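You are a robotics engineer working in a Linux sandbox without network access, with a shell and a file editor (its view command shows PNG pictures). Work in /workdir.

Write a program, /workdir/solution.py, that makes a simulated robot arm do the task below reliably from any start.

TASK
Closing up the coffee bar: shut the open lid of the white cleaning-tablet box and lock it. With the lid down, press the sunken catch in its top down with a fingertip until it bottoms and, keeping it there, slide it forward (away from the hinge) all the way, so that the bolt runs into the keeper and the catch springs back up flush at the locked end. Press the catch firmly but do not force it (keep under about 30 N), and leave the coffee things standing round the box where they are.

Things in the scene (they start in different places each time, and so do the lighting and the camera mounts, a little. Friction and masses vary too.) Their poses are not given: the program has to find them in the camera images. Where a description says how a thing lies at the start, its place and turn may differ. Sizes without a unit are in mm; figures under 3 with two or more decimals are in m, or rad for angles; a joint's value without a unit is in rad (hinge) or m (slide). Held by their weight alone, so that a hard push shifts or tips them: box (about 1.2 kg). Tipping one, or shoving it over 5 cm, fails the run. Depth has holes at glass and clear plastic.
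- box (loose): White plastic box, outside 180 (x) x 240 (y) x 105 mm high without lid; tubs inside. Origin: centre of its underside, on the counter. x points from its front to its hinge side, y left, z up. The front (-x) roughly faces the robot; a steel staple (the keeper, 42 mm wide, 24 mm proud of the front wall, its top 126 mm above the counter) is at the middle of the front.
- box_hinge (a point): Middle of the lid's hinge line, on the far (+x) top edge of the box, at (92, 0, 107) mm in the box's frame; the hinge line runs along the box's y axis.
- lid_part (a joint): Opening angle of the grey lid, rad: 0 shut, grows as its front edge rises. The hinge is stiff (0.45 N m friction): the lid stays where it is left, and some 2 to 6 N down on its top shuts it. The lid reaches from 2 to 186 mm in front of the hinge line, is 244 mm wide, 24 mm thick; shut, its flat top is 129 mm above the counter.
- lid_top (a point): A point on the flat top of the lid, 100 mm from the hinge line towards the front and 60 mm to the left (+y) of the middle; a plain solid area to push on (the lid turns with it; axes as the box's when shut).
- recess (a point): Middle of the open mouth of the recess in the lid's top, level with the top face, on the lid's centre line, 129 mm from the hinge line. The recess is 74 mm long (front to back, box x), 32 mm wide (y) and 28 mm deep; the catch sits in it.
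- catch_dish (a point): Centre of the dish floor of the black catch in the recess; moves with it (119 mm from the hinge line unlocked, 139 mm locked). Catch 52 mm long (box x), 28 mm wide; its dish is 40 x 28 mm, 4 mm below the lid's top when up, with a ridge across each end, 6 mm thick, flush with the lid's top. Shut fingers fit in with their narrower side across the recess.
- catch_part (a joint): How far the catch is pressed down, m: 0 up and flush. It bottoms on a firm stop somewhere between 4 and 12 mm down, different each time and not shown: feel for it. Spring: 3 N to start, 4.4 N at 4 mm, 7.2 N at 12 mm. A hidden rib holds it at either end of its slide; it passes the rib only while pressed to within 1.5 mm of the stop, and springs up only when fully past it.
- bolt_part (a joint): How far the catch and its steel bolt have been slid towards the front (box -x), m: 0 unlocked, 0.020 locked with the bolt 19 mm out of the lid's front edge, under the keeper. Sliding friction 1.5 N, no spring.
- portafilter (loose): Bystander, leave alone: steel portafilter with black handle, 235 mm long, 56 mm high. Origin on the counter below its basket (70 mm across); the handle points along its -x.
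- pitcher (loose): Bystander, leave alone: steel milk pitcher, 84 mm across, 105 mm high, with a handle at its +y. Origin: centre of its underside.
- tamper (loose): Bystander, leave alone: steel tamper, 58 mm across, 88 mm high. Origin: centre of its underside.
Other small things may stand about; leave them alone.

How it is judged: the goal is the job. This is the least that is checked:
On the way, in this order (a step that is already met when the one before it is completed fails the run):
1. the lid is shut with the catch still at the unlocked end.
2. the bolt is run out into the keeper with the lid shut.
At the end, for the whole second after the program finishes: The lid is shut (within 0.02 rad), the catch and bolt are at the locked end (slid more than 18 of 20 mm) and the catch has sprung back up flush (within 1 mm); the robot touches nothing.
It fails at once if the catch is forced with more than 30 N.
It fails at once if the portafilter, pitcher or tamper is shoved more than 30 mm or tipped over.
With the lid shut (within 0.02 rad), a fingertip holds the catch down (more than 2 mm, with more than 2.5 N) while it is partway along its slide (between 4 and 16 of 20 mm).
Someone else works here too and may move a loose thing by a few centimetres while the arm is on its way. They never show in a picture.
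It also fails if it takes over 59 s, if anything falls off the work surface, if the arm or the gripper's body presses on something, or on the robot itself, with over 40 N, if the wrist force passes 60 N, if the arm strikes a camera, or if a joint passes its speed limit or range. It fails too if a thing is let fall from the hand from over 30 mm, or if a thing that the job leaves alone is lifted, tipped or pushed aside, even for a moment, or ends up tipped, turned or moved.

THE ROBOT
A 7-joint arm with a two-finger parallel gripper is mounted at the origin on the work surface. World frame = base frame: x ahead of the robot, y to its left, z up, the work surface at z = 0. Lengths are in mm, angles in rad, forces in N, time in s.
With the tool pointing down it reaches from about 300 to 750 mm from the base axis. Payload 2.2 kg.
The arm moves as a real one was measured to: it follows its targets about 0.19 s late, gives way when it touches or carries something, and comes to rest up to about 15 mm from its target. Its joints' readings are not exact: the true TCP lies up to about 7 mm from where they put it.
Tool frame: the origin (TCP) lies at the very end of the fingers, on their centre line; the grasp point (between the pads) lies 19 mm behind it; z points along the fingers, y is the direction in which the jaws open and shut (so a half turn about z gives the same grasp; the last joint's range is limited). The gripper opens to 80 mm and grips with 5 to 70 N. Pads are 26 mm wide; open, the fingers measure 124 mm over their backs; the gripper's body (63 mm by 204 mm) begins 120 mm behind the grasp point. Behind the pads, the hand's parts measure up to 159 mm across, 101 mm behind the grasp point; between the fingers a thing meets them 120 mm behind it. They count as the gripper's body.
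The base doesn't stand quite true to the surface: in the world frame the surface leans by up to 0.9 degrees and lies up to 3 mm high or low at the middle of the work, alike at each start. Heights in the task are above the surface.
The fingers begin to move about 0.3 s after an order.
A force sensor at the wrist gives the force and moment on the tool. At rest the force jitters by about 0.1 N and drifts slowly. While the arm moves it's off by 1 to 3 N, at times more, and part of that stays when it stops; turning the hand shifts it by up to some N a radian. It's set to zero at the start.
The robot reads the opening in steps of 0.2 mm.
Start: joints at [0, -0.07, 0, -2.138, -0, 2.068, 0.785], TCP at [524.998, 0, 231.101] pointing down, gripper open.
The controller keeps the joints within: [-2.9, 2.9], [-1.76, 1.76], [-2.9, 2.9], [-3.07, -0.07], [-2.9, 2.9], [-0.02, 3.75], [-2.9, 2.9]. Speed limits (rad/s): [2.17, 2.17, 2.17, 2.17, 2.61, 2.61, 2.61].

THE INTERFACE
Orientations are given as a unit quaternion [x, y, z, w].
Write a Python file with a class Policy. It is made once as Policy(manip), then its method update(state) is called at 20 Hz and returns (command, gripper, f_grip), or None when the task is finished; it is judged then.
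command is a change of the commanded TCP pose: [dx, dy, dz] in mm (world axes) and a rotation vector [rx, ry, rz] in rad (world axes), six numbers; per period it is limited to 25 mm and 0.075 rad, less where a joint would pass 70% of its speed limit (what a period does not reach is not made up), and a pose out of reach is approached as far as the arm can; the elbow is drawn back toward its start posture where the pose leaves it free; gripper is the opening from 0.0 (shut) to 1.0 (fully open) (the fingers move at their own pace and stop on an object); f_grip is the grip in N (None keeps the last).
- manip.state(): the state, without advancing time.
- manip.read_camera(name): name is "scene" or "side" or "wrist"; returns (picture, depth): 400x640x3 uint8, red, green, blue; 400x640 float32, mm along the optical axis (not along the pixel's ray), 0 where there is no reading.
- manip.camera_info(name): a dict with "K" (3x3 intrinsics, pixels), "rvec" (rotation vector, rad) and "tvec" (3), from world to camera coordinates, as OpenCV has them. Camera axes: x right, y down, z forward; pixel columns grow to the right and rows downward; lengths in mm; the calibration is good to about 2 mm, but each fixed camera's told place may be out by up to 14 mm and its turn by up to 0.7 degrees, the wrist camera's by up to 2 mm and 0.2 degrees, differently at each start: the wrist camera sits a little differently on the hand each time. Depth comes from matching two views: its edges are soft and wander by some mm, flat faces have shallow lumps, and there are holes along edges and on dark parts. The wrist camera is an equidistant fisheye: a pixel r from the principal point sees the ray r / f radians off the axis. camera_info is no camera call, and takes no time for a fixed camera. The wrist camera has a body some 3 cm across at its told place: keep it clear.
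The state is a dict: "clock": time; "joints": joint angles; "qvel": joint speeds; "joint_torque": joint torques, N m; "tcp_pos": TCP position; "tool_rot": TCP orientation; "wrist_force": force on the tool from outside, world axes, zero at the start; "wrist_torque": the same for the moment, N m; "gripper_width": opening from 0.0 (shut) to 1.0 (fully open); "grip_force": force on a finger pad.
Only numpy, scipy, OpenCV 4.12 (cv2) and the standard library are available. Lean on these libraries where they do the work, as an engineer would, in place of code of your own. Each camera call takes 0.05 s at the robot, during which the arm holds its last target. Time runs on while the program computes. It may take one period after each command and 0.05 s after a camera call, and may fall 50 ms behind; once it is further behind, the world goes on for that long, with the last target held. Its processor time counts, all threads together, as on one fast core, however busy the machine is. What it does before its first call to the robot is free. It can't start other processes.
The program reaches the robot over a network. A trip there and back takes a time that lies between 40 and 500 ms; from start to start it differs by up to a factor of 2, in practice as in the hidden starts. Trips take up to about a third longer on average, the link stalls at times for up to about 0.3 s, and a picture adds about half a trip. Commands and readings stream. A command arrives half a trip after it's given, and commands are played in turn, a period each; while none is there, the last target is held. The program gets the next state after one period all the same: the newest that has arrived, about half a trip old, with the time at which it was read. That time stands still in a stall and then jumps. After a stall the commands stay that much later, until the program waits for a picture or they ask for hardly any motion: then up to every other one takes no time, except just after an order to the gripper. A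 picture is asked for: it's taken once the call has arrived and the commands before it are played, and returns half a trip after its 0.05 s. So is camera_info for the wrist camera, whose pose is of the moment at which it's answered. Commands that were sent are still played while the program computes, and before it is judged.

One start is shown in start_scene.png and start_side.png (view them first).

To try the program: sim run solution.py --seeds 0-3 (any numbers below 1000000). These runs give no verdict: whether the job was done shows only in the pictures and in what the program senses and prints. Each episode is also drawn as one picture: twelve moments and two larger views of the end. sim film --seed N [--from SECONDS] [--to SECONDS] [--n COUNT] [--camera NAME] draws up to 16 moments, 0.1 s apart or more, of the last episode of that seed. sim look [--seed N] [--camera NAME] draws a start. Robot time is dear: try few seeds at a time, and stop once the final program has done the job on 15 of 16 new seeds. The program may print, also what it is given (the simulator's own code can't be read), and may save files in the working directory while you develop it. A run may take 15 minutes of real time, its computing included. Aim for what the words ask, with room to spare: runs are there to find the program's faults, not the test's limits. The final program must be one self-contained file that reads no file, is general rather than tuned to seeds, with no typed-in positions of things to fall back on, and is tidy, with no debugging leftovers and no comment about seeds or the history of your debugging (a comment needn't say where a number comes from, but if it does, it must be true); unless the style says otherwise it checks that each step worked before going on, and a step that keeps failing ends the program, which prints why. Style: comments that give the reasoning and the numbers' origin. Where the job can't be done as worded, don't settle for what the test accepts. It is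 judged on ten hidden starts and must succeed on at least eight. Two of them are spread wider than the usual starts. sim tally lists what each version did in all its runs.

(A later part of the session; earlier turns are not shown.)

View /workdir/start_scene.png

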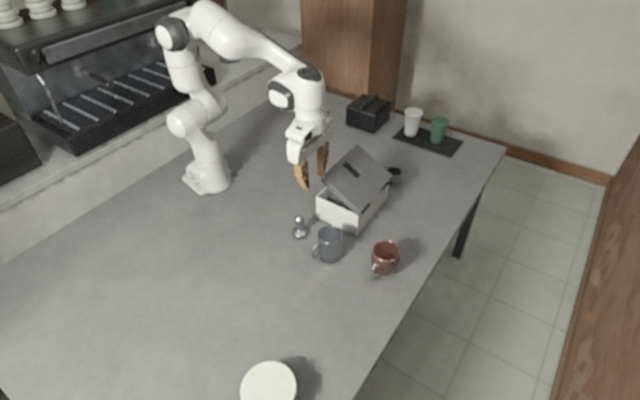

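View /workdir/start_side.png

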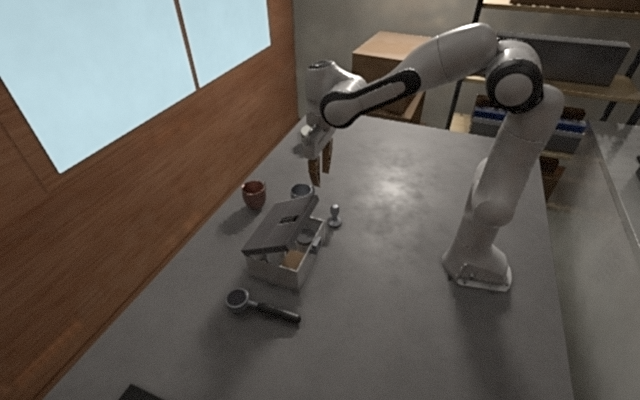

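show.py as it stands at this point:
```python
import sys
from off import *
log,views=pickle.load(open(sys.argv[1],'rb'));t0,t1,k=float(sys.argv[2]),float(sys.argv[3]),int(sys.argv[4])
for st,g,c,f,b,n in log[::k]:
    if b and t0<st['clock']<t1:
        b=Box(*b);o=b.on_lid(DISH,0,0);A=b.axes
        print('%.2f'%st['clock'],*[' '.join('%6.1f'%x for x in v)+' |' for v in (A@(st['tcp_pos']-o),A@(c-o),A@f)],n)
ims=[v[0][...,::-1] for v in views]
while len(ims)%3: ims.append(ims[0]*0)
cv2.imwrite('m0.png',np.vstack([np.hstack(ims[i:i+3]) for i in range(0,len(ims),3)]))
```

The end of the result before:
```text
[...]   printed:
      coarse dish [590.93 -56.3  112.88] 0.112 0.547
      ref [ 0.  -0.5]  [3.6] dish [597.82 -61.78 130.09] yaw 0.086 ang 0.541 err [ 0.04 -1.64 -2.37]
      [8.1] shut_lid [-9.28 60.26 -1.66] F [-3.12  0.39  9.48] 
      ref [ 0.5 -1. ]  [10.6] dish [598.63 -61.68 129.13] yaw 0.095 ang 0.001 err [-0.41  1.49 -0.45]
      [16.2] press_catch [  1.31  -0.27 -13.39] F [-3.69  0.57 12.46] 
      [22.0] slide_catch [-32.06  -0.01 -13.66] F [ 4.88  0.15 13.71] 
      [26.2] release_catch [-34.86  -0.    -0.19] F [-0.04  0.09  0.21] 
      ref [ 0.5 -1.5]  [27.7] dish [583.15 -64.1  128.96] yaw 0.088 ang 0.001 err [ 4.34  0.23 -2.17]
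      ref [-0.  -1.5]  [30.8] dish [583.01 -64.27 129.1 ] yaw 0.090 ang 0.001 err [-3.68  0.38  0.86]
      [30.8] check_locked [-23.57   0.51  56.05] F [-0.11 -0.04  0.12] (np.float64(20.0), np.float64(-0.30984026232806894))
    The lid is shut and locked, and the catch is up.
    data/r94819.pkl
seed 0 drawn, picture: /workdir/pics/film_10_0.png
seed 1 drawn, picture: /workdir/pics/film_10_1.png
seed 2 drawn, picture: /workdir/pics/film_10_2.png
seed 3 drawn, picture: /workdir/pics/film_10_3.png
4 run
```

```bash
cd /workdir; python3 show.py data/r4891.pkl 12 17.5 5; echo; python3 show.py data/r4891.pkl 21 37 3; echo;  python3 show.py data/r94819.pkl 14 22 3; echo; python3 show.py data/r78751.pkl 10 15 6;echo; python3 show.py data/r78751.pkl 20 31 3; echo; python3 show.py data/r46589.pkl 25 30 3
```

```text
12.01   -4.5   -5.2   33.7 |  -11.0   -9.6   37.3 |    0.4   -0.5    0.0 | f/press_catch/move
12.75   -4.6   -4.7   33.8 |  -10.0   -8.1   25.7 |   -0.0   -0.2    0.5 | f/press_catch/move
13.02   -6.6   -4.8   32.0 |   -8.7   -6.4   12.0 |    0.8   -0.5    0.4 | f/press_catch/move
13.27  -10.5   -4.2   22.5 |   -8.6   -6.2   10.4 |   -0.6    0.1    0.3 | f/press_catch/settle
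13.51  -10.8   -3.7   12.7 |   -8.6   -6.2   10.4 |    0.0    0.1    0.1 | f/press_catch/settle
13.74  -10.6   -3.9   11.7 |   -5.9   -5.0    8.5 |    0.2   -0.3    0.5 | f/press_catch/settle
14.02  -10.0   -3.7   11.7 |   -2.5   -3.5    5.9 |   -0.1   -0.3    0.7 | f/press_catch/settle
14.27   -8.7   -2.7    9.3 |    0.9   -2.2    4.0 |   -0.3   -0.7    0.5 | f/press_catch/settle
14.53   -7.3   -1.8    5.5 |    4.4   -1.2    3.5 |   -0.0   -0.2    0.7 | f/press_catch/settle
14.73   -5.8   -1.2    3.6 |    7.3   -0.6    4.4 |    0.0   -0.3    0.4 | f/press_catch/settle
15.02   -1.7   -0.4    3.9 |    8.7   -0.3    5.5 |   -0.4   -0.6    0.1 | f/press_catch/settle
15.28    1.7    0.1    4.7 |    8.6   -0.3    6.3 |    0.2   -0.3    0.3 | f/press_catch/settle
15.52    3.2    0.3    5.3 |    7.4   -0.4    6.8 |   -0.3   -0.6    0.3 | f/press_catch/settle
15.78    3.4    0.4    5.4 |    5.9   -0.6    7.1 |   -0.0   -0.3    0.0 | f/press_catch/settle
16.00    3.4    0.4    5.4 |    4.4   -0.7    7.4 |    0.2   -0.3    0.3 | f/press_catch/settle
16.27    3.4    0.4    5.4 |    2.9   -0.9    7.7 |   -0.0   -0.3    0.4 | f/press_catch/settle
16.50    3.4    0.4    5.4 |    1.7   -1.1    8.0 |    0.0   -0.2    0.1 | f/press_catch/settle
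16.77    3.4    0.4    5.5 |    0.2   -1.3    8.3 |   -0.1   -0.5    0.2 | f/press_catch/settle
17.00    3.4    0.4    5.5 |   -1.3   -1.5    8.6 |   -0.0   -0.3    0.4 | f/press_catch/settle
17.27    3.4    0.4    5.4 |   -2.9   -1.7    8.9 |    0.0   -0.1    0.1 | f/press_catch/settle
17.49    3.4    0.4    5.5 |   -4.4   -1.9    9.2 |    0.0   -0.4    0.3 | f/press_catch/settle

21.02   -4.0   -0.6    8.3 |    2.5   -0.9    4.3 |   -0.2   -0.1    0.6 | f/press_catch/settle
21.14   -3.6   -0.6    7.4 |    3.5   -0.7    3.8 |   -0.2   -0.1    0.6 | f/press_catch/settle
21.33   -3.0   -0.5    5.8 |    4.4   -0.6    3.8 |    0.4   -0.1    0.4 | f/press_catch/settle
21.48   -2.7   -0.4    4.8 |    5.1   -0.5    4.0 |   -0.0   -0.1    0.4 | f/press_catch/settle
21.62   -2.4   -0.4    4.2 |    5.8   -0.4    4.5 |    0.0    0.0    0.2 | f/press_catch/settle
21.76   -2.2   -0.4    3.8 |    6.4   -0.3    5.1 |   -0.1    0.0    0.4 | f/press_catch/settle
21.93   -1.8   -0.3    4.0 |    7.0   -0.2    4.9 |    0.0   -0.1    0.3 | f/press_catch
22.07   -1.0   -0.1    4.5 |    7.4   -0.1    3.1 |   -0.1   -0.2   -0.1 | f/press_catch
22.15   -0.5   -0.1    4.7 |    7.5   -0.1    1.9 |   -0.3   -0.0   -0.4 | f/press_catch
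22.38    0.2    0.0    4.6 |    7.4   -0.1    1.3 |    0.2    0.3   -0.1 | f/press_catch
22.53    0.1   -0.0    3.3 |    7.4   -0.1   -0.5 |    0.1    0.0   -0.2 | f/press_catch
22.67    0.3   -0.0    2.4 |    7.4   -0.1   -2.3 |   -0.2   -0.4   -0.1 | f/press_catch
22.82    0.6    0.0    1.3 |    7.3   -0.1   -4.1 |   -0.0    0.5   -0.4 | f/press_catch
22.97    1.0    0.1   -0.1 |    7.0   -0.1   -5.9 |   -0.4   -0.5   -0.3 | f/press_catch
23.12    1.4    0.1   -1.7 |    6.7   -0.1   -7.7 |   -0.0   -0.1   -0.1 | f/press_catch
23.28    1.8    0.1   -3.5 |    6.3   -0.2   -9.5 |   -0.2   -0.4   -0.1 | f/press_catch
23.40    1.8    0.2   -4.2 |    5.8   -0.2  -11.3 |   -1.0   -0.2    2.8 | f/press_catch
23.58    1.9    0.2   -4.2 |    5.3   -0.3  -14.0 |   -0.9   -0.1    2.4 | f/press_catch
23.69    1.9    0.2   -4.3 |    4.7   -0.5  -16.7 |   -1.5   -0.6    2.7 | f/press_catch
23.88    2.0    0.2   -5.5 |    4.0   -0.6  -19.4 |   -1.6   -0.3    3.8 | f/press_catch
24.02    1.9    0.2   -7.3 |    3.3   -0.7  -22.1 |   -2.0    0.0    3.4 | f/press_catch
24.06    2.0    0.2   -7.7 |    3.0   -0.7  -23.0 |   -2.0   -0.3    3.4 | f/press_catch
24.33    1.9    0.2  -11.2 |    2.7   -0.8  -23.9 |   -1.8   -0.5    5.1 | f/press_catch
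24.47    1.9    0.3  -11.8 |    1.8   -1.0  -26.6 |   -2.0   -0.4    5.3 | f/press_catch
24.63    1.9    0.3  -12.4 |    1.0   -1.1  -29.3 |   -1.9   -0.1    5.2 | f/press_catch
24.76    1.8    0.3  -13.0 |   -0.0   -1.2  -32.0 |   -2.3   -0.1    5.6 | f/press_catch
24.93    1.8    0.3  -14.8 |   -0.8   -1.2  -34.7 |   -1.8    0.1    6.1 | f/press_catch
25.07    1.9    0.3  -16.1 |   -1.7   -1.3  -37.1 |   -2.9   -0.2   10.2 | f/press_catch
25.22    1.9    0.4  -16.2 |   -3.0   -1.4  -38.6 |   -3.0   -0.6   11.5 | f/press_catch
25.38    1.9    0.4  -16.5 |   -5.3   -1.7  -39.0 |   -4.1   -0.5   13.9 | f/slide_catch
25.52    1.9    0.4  -16.7 |   -8.0   -1.9  -38.4 |   -4.6   -0.5   15.9 | f/slide_catch
25.68    1.9    0.4  -16.8 |  -10.7   -2.3  -37.0 |   -4.8   -0.5   17.2 | f/slide_catch
25.78    1.8    0.4  -16.8 |  -13.4   -2.5  -35.5 |   -3.9   -0.3   17.2 | f/slide_catch
25.97    1.7    0.4  -16.7 |  -14.3   -2.6  -35.2 |   -2.7   -0.5   16.0 | f/slide_catch
26.11    1.6    0.4  -16.6 |  -17.0   -2.8  -34.6 |   -1.3   -0.5   15.0 | f/slide_catch
26.28    1.4    0.4  -16.5 |  -19.7   -2.9  -34.8 |   -0.4   -0.1   13.1 | f/slide_catch
26.39    1.4    0.5  -16.4 |  -22.4   -3.1  -35.3 |    0.3   -0.1   13.0 | f/slide_catch
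26.58    1.2    0.5  -16.4 |  -25.1   -3.1  -36.2 |    1.4   -0.2   11.7 | f/slide_catch
26.73    1.0    0.5  -16.4 |  -27.2   -3.1  -37.3 |    2.6   -0.1   11.5 | f/slide_catch
26.88    0.4    0.5  -16.4 |  -29.2   -3.2  -38.3 |    2.6   -0.1   11.7 | f/slide_catch
26.92    0.1    0.5  -16.4 |  -29.8   -3.2  -38.7 |    2.9    0.1   11.7 | f/slide_catch
27.16   -2.4    0.6  -16.5 |  -31.0   -3.2  -39.2 |    3.1   -0.2   12.5 | f/slide_catch
27.32   -3.7    0.6  -16.5 |  -32.7   -3.1  -39.8 |    3.2    0.3   12.7 | f/slide_catch
27.47   -4.6    0.6  -16.5 |  -34.4   -3.0  -40.2 |    3.1    0.2   13.4 | f/slide_catch
27.63   -5.5    0.6  -16.5 |  -36.0   -3.0  -40.3 |    3.2    0.3   13.8 | f/slide_catch
27.78   -6.4    0.6  -16.6 |  -37.7   -2.8  -40.4 |    3.2    0.3   14.0 | f/slide_catch
27.92   -7.5    0.6  -16.6 |  -39.4   -2.9  -40.4 |    3.5   -0.2   14.1 | f/slide_catch
28.08   -9.2    0.7  -16.6 |  -40.9   -2.8  -40.4 |    3.9    0.0   14.1 | f/slide_catch
28.23  -10.6    0.6  -16.6 |  -42.5   -2.8  -40.5 |    3.3    0.1   14.1 | f/slide_catch
28.38  -12.2    0.7  -16.6 |  -44.1   -2.7  -40.4 |    3.8    0.1   14.4 | f/slide_catch
28.42  -12.7    0.6  -16.6 |  -45.2   -2.7  -40.3 |    3.0    0.2   14.5 | f/slide_catch
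28.68  -15.4    0.7  -16.6 |  -45.8   -2.7  -40.3 |    3.5    0.3   14.2 | f/slide_catch
28.81  -16.5    0.7  -16.5 |  -47.4   -2.5  -40.2 |    3.4    0.4   14.2 | f/slide_catch
28.98  -17.5    0.7  -16.5 |  -49.0   -2.3  -40.2 |    3.6    0.4   14.0 | f/slide_catch
29.12  -18.4    0.7  -16.5 |  -50.6   -2.2  -40.2 |    3.7    0.3   14.2 | f/slide_catch
29.26  -19.3    0.7  -16.5 |  -52.0   -2.2  -40.2 |    4.0    0.2   13.2 | f/slide_catch
29.42  -19.4    0.7  -16.4 |  -53.1   -2.2  -40.5 |    5.0    0.0   13.4 | f/slide_catch
29.54  -19.5    0.7  -16.4 |  -53.9   -2.1  -41.0 |    5.2    0.3   12.7 | f/slide_catch
29.73  -20.7    0.7  -16.4 |  -54.8   -2.0  -41.5 |    5.0    0.1   13.2 | f/slide_catch
29.88  -22.1    0.6  -16.5 |  -55.8   -1.9  -41.8 |    4.9    0.1   13.2 | f/slide_catch
30.03  -22.9    0.6  -16.5 |  -56.7   -1.8  -42.0 |    4.9   -0.1   13.6 | f/slide_catch
30.15  -23.3    0.6  -16.5 |  -57.7   -1.9  -42.1 |    4.9   -0.2   14.0 | f/slide_catch
30.32  -23.8    0.6  -16.5 |  -58.0   -1.9  -42.1 |    5.1   -0.2   13.9 | f/slide_catch
30.48  -24.5    0.6  -16.5 |  -58.8   -2.0  -42.1 |    5.1   -0.1   13.9 | f/slide_catch
30.61  -25.2    0.6  -16.5 |  -59.6   -2.1  -42.0 |    5.2   -0.1   14.1 | f/slide_catch
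30.77  -25.9    0.5  -16.5 |  -60.5   -2.0  -42.0 |    4.9    0.0   14.2 | f/slide_catch
30.93  -26.6    0.5  -16.5 |  -61.3   -2.0  -41.9 |    5.1   -0.0   14.4 | f/slide_catch
31.07  -27.4    0.4  -16.5 |  -62.2   -2.0  -41.8 |    5.0   -0.1   14.2 | f/slide_catch
31.22  -28.3    0.4  -16.5 |  -63.0   -2.0  -41.7 |    5.3    0.1   14.2 | f/slide_catch
31.38  -29.2    0.3  -16.5 |  -63.8   -1.8  -41.6 |    5.1    0.3   14.0 | f/slide_catch
31.53  -30.1    0.3  -16.5 |  -64.6   -1.8  -41.6 |    5.3    0.2   14.1 | f/slide_catch
31.68  -31.0    0.2  -16.4 |  -65.6   -1.7  -41.6 |    5.0    0.2   14.1 | f/slide_catch
31.82  -31.7    0.2  -16.4 |  -63.2   -1.6  -41.6 |    5.4    0.2   14.2 | f/release_catch
31.82  -31.7    0.2  -16.4 |  -63.2   -1.6  -41.6 |    5.4    0.2   14.2 | f/release_catch
32.13  -33.3    0.1  -16.4 |  -61.0   -1.6  -41.6 |    4.9    0.1   13.9 | f/release_catch
32.27  -33.3    0.1  -16.4 |  -58.8   -1.5  -41.7 |    4.8    0.1   13.7 | f/release_catch
32.41  -33.3    0.1  -16.4 |  -56.6   -1.5  -41.8 |    4.6    0.3   14.0 | f/release_catch
32.56  -33.3    0.1  -16.4 |  -54.5   -1.4  -41.8 |    4.6    0.1   13.8 | f/release_catch
32.73  -33.2    0.1  -16.4 |  -52.6   -1.5  -41.9 |    4.1   -0.2   13.8 | f/release_catch
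32.88  -33.2    0.1  -16.4 |  -50.7   -1.5  -41.9 |    4.2   -0.1   13.9 | f/release_catch
33.00  -33.2    0.1  -16.4 |  -48.9   -1.5  -41.9 |    3.8   -0.1   14.0 | f/release_catch
33.17  -33.1    0.1  -16.3 |  -47.3   -1.6  -41.2 |    3.5   -0.2   13.4 | f/release_catch
33.33  -33.0    0.2  -16.3 |  -46.1   -1.6  -38.5 |    2.3   -0.2   14.1 | f/release_catch
33.48  -32.8    0.2  -16.4 |  -45.5   -1.8  -35.8 |    0.9   -0.4   15.0 | f/release_catch
33.62  -32.7    0.2  -16.3 |  -45.5   -2.0  -33.1 |   -0.4   -0.2   14.4 | f/release_catch
33.77  -32.6    0.2  -16.2 |  -45.5   -2.2  -30.4 |    0.0   -0.5   13.5 | f/release_catch
33.92  -32.7    0.2  -16.0 |  -45.3   -2.5  -27.7 |    0.6   -0.8   11.3 | f/release_catch
34.08  -32.8    0.2  -15.7 |  -44.7   -2.8  -25.0 |    2.0   -0.3    8.9 | f/release_catch
34.23  -32.8    0.1  -15.5 |  -43.7   -2.9  -22.3 |    2.5   -0.4    6.8 | f/release_catch
34.35  -32.8    0.2  -15.2 |  -42.5   -3.0  -19.6 |    2.9   -0.2    6.3 | f/release_catch
34.39  -32.8    0.2  -14.9 |  -42.1   -3.1  -18.7 |    2.3   -0.5    6.2 | f/release_catch
34.67  -32.7    0.1  -12.7 |  -41.3   -3.3  -16.0 |    1.8   -0.2    5.8 | f/release_catch
34.83  -32.6    0.1  -11.8 |  -40.5   -3.4  -13.3 |    1.8   -0.1    5.5 | f/release_catch
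34.96  -32.6    0.0  -11.1 |  -39.8   -3.5  -10.6 |    1.7   -0.6    4.8 | f/release_catch
35.12  -32.5   -0.0  -10.0 |  -39.0   -3.7   -7.9 |    1.7   -0.3    4.3 | f/release_catch
35.27  -32.5   -0.1   -8.7 |  -38.5   -3.8   -5.2 |    1.0   -0.4    4.2 | f/release_catch
35.42  -32.4   -0.1   -7.5 |  -38.2   -3.9   -2.5 |    0.7   -0.3    3.5 | f/release_catch
35.58  -32.4   -0.2   -6.2 |  -37.9   -4.0    0.2 |    0.7   -0.3    3.3 | f/release_catch
35.73  -32.3   -0.2   -5.0 |  -37.6   -4.0    2.9 |    0.8    0.3    2.9 | f/release_catch
35.88  -32.3   -0.3   -3.8 |  -37.4   -4.0    5.6 |    0.4   -0.3    1.7 | f/release_catch
36.00  -33.1   -0.5   -3.7 |  -37.2   -4.0    8.3 |    0.5   -0.1    1.1 | f/release_catch
36.18  -34.5   -0.9   -3.3 |  -37.2   -4.1   11.0 |   -0.1   -0.3   -0.3 | f/release_catch
36.33  -35.1   -1.0   -2.0 |  -37.2   -4.3   13.7 |   -0.0   -0.2   -0.2 | f/release_catch
36.48  -34.9   -1.1    0.5 |  -37.3   -4.3   18.1 |    0.4    0.0   -0.3 | f/check_locked/hover/rise/move
36.62  -34.7   -1.1    3.4 |  -37.4   -4.4   44.8 |   -0.3   -0.2   -0.5 | f/check_locked/hover/rise/move
36.77  -34.7   -1.2    6.0 |  -35.8   -4.2   54.6 |   -0.1   -0.3   -0.3 | f/check_locked/hover/move
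36.91  -35.4   -1.4   11.3 |  -20.1   -1.4   54.6 |    0.4   -0.1   -2.0 | f/check_locked/hover/move

14.05    0.2   -0.6   -0.0 |    6.1   -1.2   -6.1 |   -0.5    0.1    0.4 | f/press_catch
14.21    0.6   -0.6   -1.8 |    6.0   -1.0   -7.9 |   -0.4   -0.1    0.3 | f/press_catch
14.36    1.0   -0.4   -3.5 |    5.8   -0.9   -9.7 |   -0.3   -0.1    0.3 | f/press_catch
14.47    1.2   -0.3   -4.7 |    5.5   -0.8  -11.5 |   -0.5   -0.1    1.0 | f/press_catch
14.66    1.2   -0.4   -5.0 |    5.1   -0.7  -13.6 |   -1.4    0.1    2.5 | f/press_catch
14.80    1.3   -0.4   -5.0 |    4.5   -0.7  -16.3 |   -1.3    0.0    2.7 | f/press_catch
14.93    1.3   -0.3   -5.3 |    3.8   -0.6  -19.0 |   -1.7    0.1    3.2 | f/press_catch
14.93    1.3   -0.3   -5.3 |    3.8   -0.6  -19.0 |   -1.7    0.1    3.2 | f/press_catch
15.25    1.3   -0.4   -8.3 |    2.9   -0.5  -21.7 |   -2.1    0.4    4.1 | f/press_catch
15.39    1.3   -0.3   -9.0 |    2.1   -0.4  -24.4 |   -1.8    0.4    4.5 | f/press_catch
15.56    1.3   -0.4   -9.8 |    1.3   -0.3  -27.1 |   -1.5    0.1    4.7 | f/press_catch
15.69    1.2   -0.3  -11.1 |    0.6   -0.1  -29.8 |   -1.3    0.3    5.1 | f/press_catch
15.86    1.3   -0.3  -12.9 |   -0.1   -0.0  -32.5 |   -2.5    0.4    8.1 | f/press_catch
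15.98    1.3   -0.3  -13.0 |   -1.2    0.1  -34.9 |   -2.5    0.1    9.0 | f/press_catch
16.16    1.3   -0.3  -13.3 |   -2.7    0.3  -36.4 |   -3.3    0.7   11.2 | f/press_catch
16.31    1.3   -0.3  -13.5 |   -5.0    0.6  -37.0 |   -3.9    0.8   13.8 | f/slide_catch
16.46    1.3   -0.3  -13.7 |   -7.7    0.9  -36.6 |   -4.3    0.9   15.3 | f/slide_catch
16.61    1.3   -0.3  -13.7 |  -10.4    1.3  -36.0 |   -3.8    1.0   15.6 | f/slide_catch
16.73    1.2   -0.2  -13.7 |  -13.1    1.6  -35.3 |   -3.2    0.6   15.4 | f/slide_catch
16.88    1.1   -0.2  -13.7 |  -15.8    1.9  -35.0 |   -2.2    0.7   14.3 | f/slide_catch
17.02    1.0   -0.2  -13.6 |  -18.5    2.2  -34.8 |   -1.1    0.7   14.2 | f/slide_catch
17.18    0.8   -0.1  -13.6 |  -21.2    2.6  -35.1 |    0.4    0.7   13.2 | f/slide_catch
17.35    0.7   -0.1  -13.5 |  -23.8    2.7  -35.6 |    1.4    0.3   12.9 | f/slide_catch
17.49    0.6   -0.0  -13.5 |  -26.2    2.9  -36.3 |    2.1    0.5   12.4 | f/slide_catch
17.64    0.5    0.0  -13.5 |  -28.2    3.1  -37.0 |    3.1    0.4   12.4 | f/slide_catch
17.77   -0.0    0.0  -13.5 |  -29.9    3.2  -37.6 |    3.5    0.4   12.6 | f/slide_catch
17.93   -1.6    0.1  -13.6 |  -31.6    3.4  -38.2 |    3.5    0.4   12.9 | f/slide_catch
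18.10   -3.6    0.1  -13.6 |  -33.4    3.5  -38.7 |    2.8    0.1   13.1 | f/slide_catch
18.25   -5.0    0.1  -13.6 |  -35.0    3.4  -38.9 |    3.6   -0.2   13.5 | f/slide_catch
18.39   -6.3    0.1  -13.7 |  -36.5    3.3  -39.0 |    3.3   -0.4   13.8 | f/slide_catch
18.55   -7.7    0.2  -13.7 |  -38.0    3.3  -39.1 |    3.7    0.1   13.6 | f/slide_catch
18.71   -9.2    0.2  -13.7 |  -39.6    3.4  -39.2 |    3.3    0.3   13.6 | f/slide_catch
18.85  -10.6    0.2  -13.7 |  -41.2    3.5  -39.3 |    3.3   -0.0   13.9 | f/slide_catch
19.00  -12.1    0.2  -13.7 |  -42.7    3.6  -39.3 |    3.6    0.1   14.0 | f/slide_catch
19.16  -13.6    0.2  -13.7 |  -44.3    3.6  -39.2 |    3.5    0.0   13.6 | f/slide_catch
19.30  -15.0    0.2  -13.7 |  -45.9    3.5  -39.2 |    3.5    0.1   14.2 | f/slide_catch
19.45  -16.5    0.2  -13.7 |  -47.6    3.4  -39.2 |    3.3   -0.2   14.1 | f/slide_catch
19.61  -18.2    0.2  -13.7 |  -49.1    3.4  -39.1 |    3.3    0.0   14.2 | f/slide_catch
19.76  -19.7    0.2  -13.7 |  -50.6    3.4  -39.1 |    4.4    0.0   13.6 | f/slide_catch
19.88  -19.7    0.3  -13.7 |  -51.6    3.4  -39.2 |    4.9    0.3   13.8 | f/slide_catch
20.04  -19.8    0.3  -13.6 |  -52.6    3.5  -39.4 |    5.0    0.1   13.4 | f/slide_catch
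20.18  -20.2    0.3  -13.7 |  -53.5    3.6  -39.7 |    4.8   -0.2   13.6 | f/slide_catch
20.34  -21.8    0.2  -13.6 |  -54.6    3.6  -39.9 |    4.5    0.1   13.6 | f/slide_catch
20.51  -23.0    0.1  -13.6 |  -55.7    3.7  -40.0 |    4.5    0.0   14.1 | f/slide_catch
20.62  -23.6    0.1  -13.7 |  -56.6    3.8  -40.1 |    4.9   -0.0   13.3 | f/slide_catch
20.77  -24.4    0.1  -13.7 |  -57.7    3.6  -40.2 |    4.6   -0.2   13.9 | f/slide_catch
20.95  -25.5    0.1  -13.7 |  -58.6    3.6  -40.2 |    5.1   -0.1   14.1 | f/slide_catch
21.11  -26.5    0.1  -13.7 |  -59.6    3.7  -40.2 |    4.7    0.0   14.0 | f/slide_catch
21.26  -27.5    0.1  -13.7 |  -60.5    3.7  -40.2 |    4.8    0.1   14.1 | f/slide_catch
21.39  -28.3    0.0  -13.7 |  -61.5    3.7  -40.2 |    4.9   -0.1   14.2 | f/slide_catch
21.55  -29.3    0.0  -13.7 |  -62.4    3.7  -40.1 |    4.7    0.1   14.1 | f/slide_catch
21.68  -30.0    0.0  -13.7 |  -63.4    3.7  -40.0 |    4.7   -0.0   14.2 | f/slide_catch
21.86  -31.2    0.0  -13.7 |  -64.3    3.7  -39.9 |    5.2    0.0   14.0 | f/slide_catch
21.99  -32.1   -0.0  -13.7 |  -64.2    3.6  -40.0 |    4.9    0.1   13.7 | f/release_catch

10.74    3.5   -2.4   32.8 |   -4.5   -0.1   32.5 |   -0.1   -0.0   -0.2 | f/press_catch/move
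11.05    2.7   -2.3   32.1 |   -4.8    1.8   13.7 |    0.3   -0.1    0.5 | f/press_catch/move
11.34   -4.9   -1.1   21.2 |   -4.9    2.2    9.9 |   -0.3   -0.1   -0.3 | f/press_catch/settle
11.63   -6.2   -0.3   10.8 |   -4.9    2.2    9.9 |    0.0    0.0   -0.5 | f/press_catch/settle
11.95   -6.0   -0.1   10.7 |   -1.6    2.3    7.4 |    0.2   -0.3    0.3 | f/press_catch/settle
12.22   -5.3    0.1   10.3 |    1.4    2.3    4.9 |    0.5   -0.5   -0.1 | f/press_catch/settle
12.54   -4.4    0.2    6.8 |    4.0    2.2    3.7 |    0.1   -0.2   -0.0 | f/press_catch/settle
12.82   -3.8    0.2    4.2 |    6.2    2.1    4.2 |    0.1   -0.2    0.3 | f/press_catch/settle
13.14   -2.0    0.3    4.1 |    7.8    2.0    5.3 |    0.2   -0.2    0.1 | f/press_catch/settle
13.44    0.7    0.5    5.1 |    8.0    1.7    6.1 |    0.1   -0.2   -0.2 | f/press_catch/settle
13.74    2.0    0.6    5.7 |    7.1    1.4    6.4 |    0.1   -0.2   -0.3 | f/press_catch/settle
14.05    2.1    0.6    5.8 |    6.0    1.1    6.5 |    0.5   -0.1    0.1 | f/press_catch/settle
14.35    2.1    0.4    5.8 |    4.8    0.8    6.7 |    0.1   -0.2   -0.0 | f/press_catch/settle
14.61    2.2    0.1    5.8 |    3.7    0.7    6.8 |    0.4   -0.1    0.0 | f/press_catch/settle
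14.95    2.1   -0.0    5.8 |    2.5    0.7    7.0 |    0.3    0.1   -0.1 | f/press_catch/settle

20.03   -0.1   -0.0    0.5 |    3.1    0.5   -6.8 |   -0.2   -0.2    0.4 | f/press_catch
20.18    0.3   -0.1   -1.2 |    3.0    0.6   -8.6 |   -0.0   -0.2   -0.2 | f/press_catch
20.32    0.7   -0.0   -2.9 |    2.9    0.6  -10.4 |    0.0   -0.3    0.1 | f/press_catch
20.48    0.7   -0.0   -3.6 |    2.7    0.5  -12.5 |   -0.9   -0.3    2.4 | f/press_catch
20.63    0.7   -0.0   -3.6 |    2.2    0.4  -15.2 |   -1.2   -0.1    2.8 | f/press_catch
20.77    0.7   -0.0   -3.8 |    1.6    0.4  -17.9 |   -1.3   -0.0    2.7 | f/press_catch
20.93    0.7    0.0   -5.1 |    1.1    0.3  -20.6 |   -0.9   -0.1    3.3 | f/press_catch
21.09    0.7    0.0   -7.1 |    0.6    0.3  -23.3 |   -1.2    0.2    3.8 | f/press_catch
21.24    0.7    0.1   -8.8 |   -0.1    0.3  -26.0 |   -2.0    0.1    6.8 | f/press_catch
21.39    0.7    0.1   -8.8 |   -1.2    0.2  -28.7 |   -2.5   -0.2    7.7 | f/press_catch
21.53    0.7    0.1   -9.1 |   -2.5    0.1  -30.9 |   -3.0   -0.2    9.9 | f/press_catch
21.68    0.8    0.1   -9.3 |   -4.0   -0.0  -32.1 |   -3.6   -0.3   12.1 | f/press_catch
21.83    0.8    0.1   -9.6 |   -6.7   -0.2  -32.3 |   -4.1   -0.5   14.4 | f/slide_catch
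21.98    0.7    0.1   -9.7 |   -9.4   -0.5  -31.7 |   -4.0   -0.5   15.3 | f/slide_catch
22.11    0.7    0.1   -9.7 |  -12.1   -0.7  -31.1 |   -3.7   -0.3   15.3 | f/slide_catch
22.28    0.5    0.1   -9.7 |  -14.8   -0.8  -30.6 |   -2.5   -0.1   15.0 | f/slide_catch
22.44    0.4    0.1   -9.6 |  -17.5   -0.9  -30.5 |   -1.5   -0.6   13.8 | f/slide_catch
22.59    0.3    0.2   -9.5 |  -20.2   -1.1  -30.7 |   -0.2   -0.2   13.3 | f/slide_catch
22.73    0.2    0.2   -9.5 |  -22.9   -1.2  -31.1 |    0.5    0.1   13.1 | f/slide_catch
22.89    0.1    0.2   -9.5 |  -25.4   -1.3  -31.8 |    1.5   -0.3   12.6 | f/slide_catch
23.04   -0.1    0.2   -9.5 |  -27.6   -1.2  -32.5 |    2.5    0.3   12.3 | f/slide_catch
23.17   -0.2    0.3   -9.5 |  -29.4   -1.1  -33.1 |    3.3   -0.1   12.4 | f/slide_catch
23.33   -0.4    0.3   -9.5 |  -30.8   -1.0  -33.8 |    4.0    0.3   12.8 | f/slide_catch
23.49   -1.4    0.3   -9.6 |  -32.2   -1.0  -34.2 |    3.9   -0.1   13.0 | f/slide_catch
23.63   -2.7    0.3   -9.6 |  -33.5   -1.0  -34.6 |    3.9   -0.0   13.2 | f/slide_catch
23.79   -3.9    0.3   -9.6 |  -34.8   -0.9  -34.8 |    4.0    0.2   13.7 | f/slide_catch
23.93   -4.9    0.3   -9.6 |  -36.2   -1.0  -35.1 |    3.9   -0.2   13.3 | f/slide_catch
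24.08   -5.9    0.3   -9.6 |  -37.4   -0.9  -35.2 |    4.3    0.0   13.9 | f/slide_catch
24.23   -7.0    0.3   -9.6 |  -38.5   -0.9  -35.3 |    4.4   -0.1   13.9 | f/slide_catch
24.38   -8.1    0.4   -9.6 |  -39.8   -0.9  -35.4 |    4.2   -0.0   13.9 | f/slide_catch
24.53   -9.2    0.4   -9.6 |  -41.1   -0.9  -35.4 |    4.2   -0.1   14.0 | f/slide_catch
24.67  -10.2    0.4   -9.6 |  -42.2   -1.0  -35.5 |    4.2   -0.4   13.9 | f/slide_catch
24.84  -11.5    0.4   -9.6 |  -43.5   -1.0  -35.6 |    4.2    0.2   13.9 | f/slide_catch
24.98  -12.6    0.4   -9.6 |  -44.6   -1.1  -35.6 |    4.3   -0.0   14.0 | f/slide_catch
25.06  -13.2    0.4   -9.6 |  -45.4   -1.0  -35.7 |    4.2    0.0   13.8 | f/slide_catch
25.28  -14.9    0.4   -9.6 |  -46.6   -1.0  -35.7 |    4.2    0.0   13.9 | f/slide_catch
25.43  -16.0    0.4   -9.7 |  -47.8   -1.0  -35.8 |    4.2    0.0   13.9 | f/slide_catch
25.57  -17.0    0.4   -9.6 |  -49.1   -1.0  -35.7 |    4.3   -0.2   14.1 | f/slide_catch
25.74  -18.2    0.4   -9.6 |  -50.4   -1.0  -35.6 |    4.3    0.1   14.5 | f/slide_catch
25.88  -19.4    0.3   -9.6 |  -51.5   -1.0  -35.6 |    4.7    0.0   13.9 | f/slide_catch
26.04  -20.4    0.3   -9.6 |  -52.6   -1.0  -35.7 |    5.0    0.1   13.3 | f/slide_catch
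26.17  -20.5    0.4   -9.6 |  -53.3   -1.0  -35.9 |    5.6   -0.2   13.3 | f/slide_catch
26.34  -20.5    0.4   -9.6 |  -54.0   -1.1  -36.1 |    5.7   -0.2   13.2 | f/slide_catch
26.37  -20.5    0.4   -9.6 |  -54.1   -1.1  -36.3 |    5.7   -0.0   13.0 | f/release_catch
26.62  -20.6    0.4   -9.6 |  -51.4   -1.1  -36.6 |    6.2   -0.1   13.4 | f/release_catch
26.79  -20.6    0.4   -9.6 |  -48.7   -1.2  -36.9 |    6.0   -0.2   13.5 | f/release_catch
26.93  -20.6    0.4   -9.6 |  -46.0   -1.2  -37.2 |    6.0   -0.1   13.3 | f/release_catch
27.08  -20.5    0.4   -9.5 |  -43.4   -1.2  -37.4 |    5.8   -0.1   13.3 | f/release_catch
27.24  -20.5    0.4   -9.6 |  -40.9   -1.3  -37.8 |    5.5   -0.1   13.2 | f/release_catch
27.39  -20.5    0.4   -9.5 |  -38.4   -1.3  -38.1 |    5.3   -0.0   13.1 | f/release_catch
27.52  -20.5    0.4   -9.5 |  -36.0   -1.4  -38.4 |    5.2   -0.0   13.0 | f/release_catch
27.68  -20.4    0.4   -9.4 |  -33.9   -1.5  -38.9 |    4.6   -0.2   13.0 | f/release_catch
27.82  -20.2    0.4   -9.5 |  -32.4   -1.5  -37.3 |    2.9   -0.0   14.0 | f/release_catch
27.98  -20.0    0.4   -9.6 |  -31.7   -1.5  -34.6 |    1.1    0.1   15.0 | f/release_catch
28.13  -19.9    0.4   -9.6 |  -31.7   -1.5  -31.9 |    0.0   -0.1   15.1 | f/release_catch
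28.28  -19.9    0.4   -9.4 |  -31.5   -1.5  -29.2 |    0.1   -0.0   13.7 | f/release_catch
28.44  -19.9    0.4   -9.3 |  -31.2   -1.4  -26.5 |    0.8    0.3   12.0 | f/release_catch
28.59  -19.9    0.3   -9.1 |  -30.7   -1.3  -23.8 |    1.2    0.0   10.5 | f/release_catch
28.72  -19.9    0.3   -9.0 |  -29.9   -1.3  -21.1 |    2.0   -0.1    9.3 | f/release_catch
28.88  -19.9    0.3   -8.8 |  -28.9   -1.2  -18.4 |    2.2    0.3    7.8 | f/release_catch
29.04  -19.9    0.3   -8.6 |  -27.9   -1.1  -15.7 |    2.2    0.1    6.5 | f/release_catch
29.17  -19.9    0.3   -8.4 |  -26.9   -1.0  -13.0 |    2.3    0.3    5.3 | f/release_catch
29.32  -19.9    0.3   -8.2 |  -25.8   -0.9  -10.3 |    2.4    0.1    3.8 | f/release_catch
29.49  -19.8    0.2   -7.0 |  -24.8   -0.9   -7.6 |    2.3    0.1    3.8 | f/release_catch
29.64  -19.8    0.2   -5.6 |  -24.0   -0.9   -4.9 |    1.6   -0.1    3.5 | f/release_catch
29.79  -19.7    0.2   -4.2 |  -23.4   -0.8   -2.2 |    1.2    0.0    2.7 | f/release_catch
29.93  -19.9    0.1   -3.2 |  -23.0   -0.9    0.5 |    0.7   -0.6    1.2 | f/release_catch
30.07  -21.3   -0.1   -3.1 |  -22.7   -1.1    3.2 |    0.6   -0.5    0.6 | f/release_catch
30.23  -22.6   -0.3   -2.9 |  -22.6   -1.1    5.9 |   -0.1    0.4    0.2 | f/release_catch
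30.38  -23.3   -0.5   -2.2 |  -22.6   -1.2    8.6 |   -0.1   -0.2   -0.4 | f/release_catch
30.54  -22.6   -0.6   -0.4 |  -22.7   -1.3   11.3 |   -0.1    0.0   -0.6 | f/release_catch
30.63  -22.1   -0.6    0.7 |  -22.8   -1.4   15.9 |   -0.7   -0.2   -0.1 | f/check_locked/hover/rise/move
30.63  -22.1   -0.6    0.7 |  -22.7   -1.6   44.3 |   -0.7   -0.2   -0.1 | f/check_locked/hover/rise/move
30.98  -20.3   -0.6    4.4 |  -22.3   -1.6   54.7 |   -0.3   -0.5    0.2 | f/check_locked/hover/move

25.04    1.5    1.5  -19.6 |   -2.2   -0.8  -43.0 |   -2.6   -1.9   12.8 | f/slide_catch
25.19    1.5    1.5  -19.8 |   -4.9   -1.7  -43.1 |   -2.5   -2.2   14.4 | f/slide_catch
25.33    1.5    1.5  -19.9 |   -7.6   -2.8  -42.5 |   -2.9   -2.3   15.8 | f/slide_catch
25.48    1.4    1.5  -19.9 |  -10.3   -3.8  -41.7 |   -2.1   -2.4   15.5 | f/slide_catch
25.65    1.3    1.5  -19.8 |  -13.0   -4.7  -41.2 |   -1.0   -1.7   14.7 | f/slide_catch
25.80    1.1    1.5  -19.8 |  -15.7   -5.4  -41.1 |    0.0   -1.3   13.9 | f/slide_catch
25.94    1.0    1.4  -19.7 |  -18.4   -5.8  -41.3 |    1.1   -1.0   13.7 | f/slide_catch
26.10    0.8    1.5  -19.7 |  -20.7   -6.3  -41.7 |    2.2   -0.8   12.9 | f/slide_catch
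26.24    0.7    1.5  -19.7 |  -22.6   -6.6  -42.3 |    3.2   -0.6   12.6 | f/slide_catch
26.38    0.4    1.5  -19.7 |  -24.3   -6.8  -42.8 |    3.2   -0.6   12.9 | f/slide_catch
26.54   -0.9    1.5  -19.7 |  -25.9   -7.1  -43.4 |    3.3   -0.6   12.7 | f/slide_catch
26.69   -2.4    1.5  -19.7 |  -27.6   -7.3  -43.8 |    3.2   -0.7   13.6 | f/slide_catch
26.80   -3.3    1.5  -19.7 |  -29.2   -7.6  -44.0 |    3.4   -0.8   13.7 | f/slide_catch
26.98   -4.7    1.5  -19.8 |  -30.3   -7.7  -44.1 |    3.5   -0.1   13.8 | f/slide_catch
27.14   -5.9    1.4  -19.7 |  -31.9   -7.7  -44.2 |    3.5   -0.1   13.5 | f/slide_catch
27.29   -6.8    1.4  -19.8 |  -33.5   -7.7  -44.3 |    3.7    0.2   13.6 | f/slide_catch
27.45   -8.1    1.4  -19.7 |  -35.0   -7.7  -44.5 |    3.6    0.3   13.3 | f/slide_catch
27.58   -9.3    1.4  -19.8 |  -36.5   -7.6  -44.6 |    3.4    0.1   13.9 | f/slide_catch
27.74  -10.7    1.4  -19.8 |  -38.0   -7.6  -44.6 |    3.6    0.0   14.2 | f/slide_catch
27.89  -12.0    1.5  -19.7 |  -39.6   -7.5  -44.5 |    3.5    0.3   14.0 | f/slide_catch
28.05  -13.3    1.5  -19.7 |  -41.1   -7.3  -44.5 |    3.8    0.6   14.0 | f/slide_catch
28.19  -14.6    1.5  -19.7 |  -42.5   -7.1  -44.5 |    3.6    0.5   13.9 | f/slide_catch
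28.33  -16.0    1.5  -19.7 |  -43.9   -7.0  -44.5 |    4.3    0.2   13.8 | f/slide_catch
28.49  -17.6    1.5  -19.7 |  -45.2   -6.9  -44.5 |    4.0    0.1   14.2 | f/slide_catch
28.63  -18.9    1.5  -19.7 |  -46.7   -6.9  -44.5 |    3.7   -0.1   14.0 | f/slide_catch
28.79  -19.7    1.6  -19.7 |  -47.9   -7.0  -44.6 |    4.8   -0.2   13.7 | f/slide_catch
28.93  -19.7    1.6  -19.7 |  -48.8   -7.0  -44.7 |    5.1    0.1   13.6 | f/slide_catch
29.10  -19.8    1.6  -19.7 |  -49.6   -7.0  -45.0 |    5.4   -0.1   13.2 | f/slide_catch
29.24  -19.9    1.6  -19.6 |  -50.2   -6.9  -45.4 |    5.8    0.2   13.1 | f/slide_catch
29.39  -20.0    1.6  -19.6 |  -48.5   -7.0  -45.7 |    6.3    0.0   13.6 | f/release_catch
29.52  -20.0    1.7  -19.7 |  -45.8   -7.1  -45.9 |    6.4   -0.4   13.5 | f/release_catch
29.68  -20.0    1.7  -19.7 |  -43.1   -7.2  -46.1 |    6.6   -0.3   13.4 | f/release_catch
29.82  -20.0    1.7  -19.7 |  -40.4   -7.4  -46.3 |    6.6   -0.5   13.6 | f/release_catch
29.99  -20.0    1.7  -19.7 |  -37.7   -7.5  -46.5 |    5.9   -0.2   13.7 | f/release_catch
```

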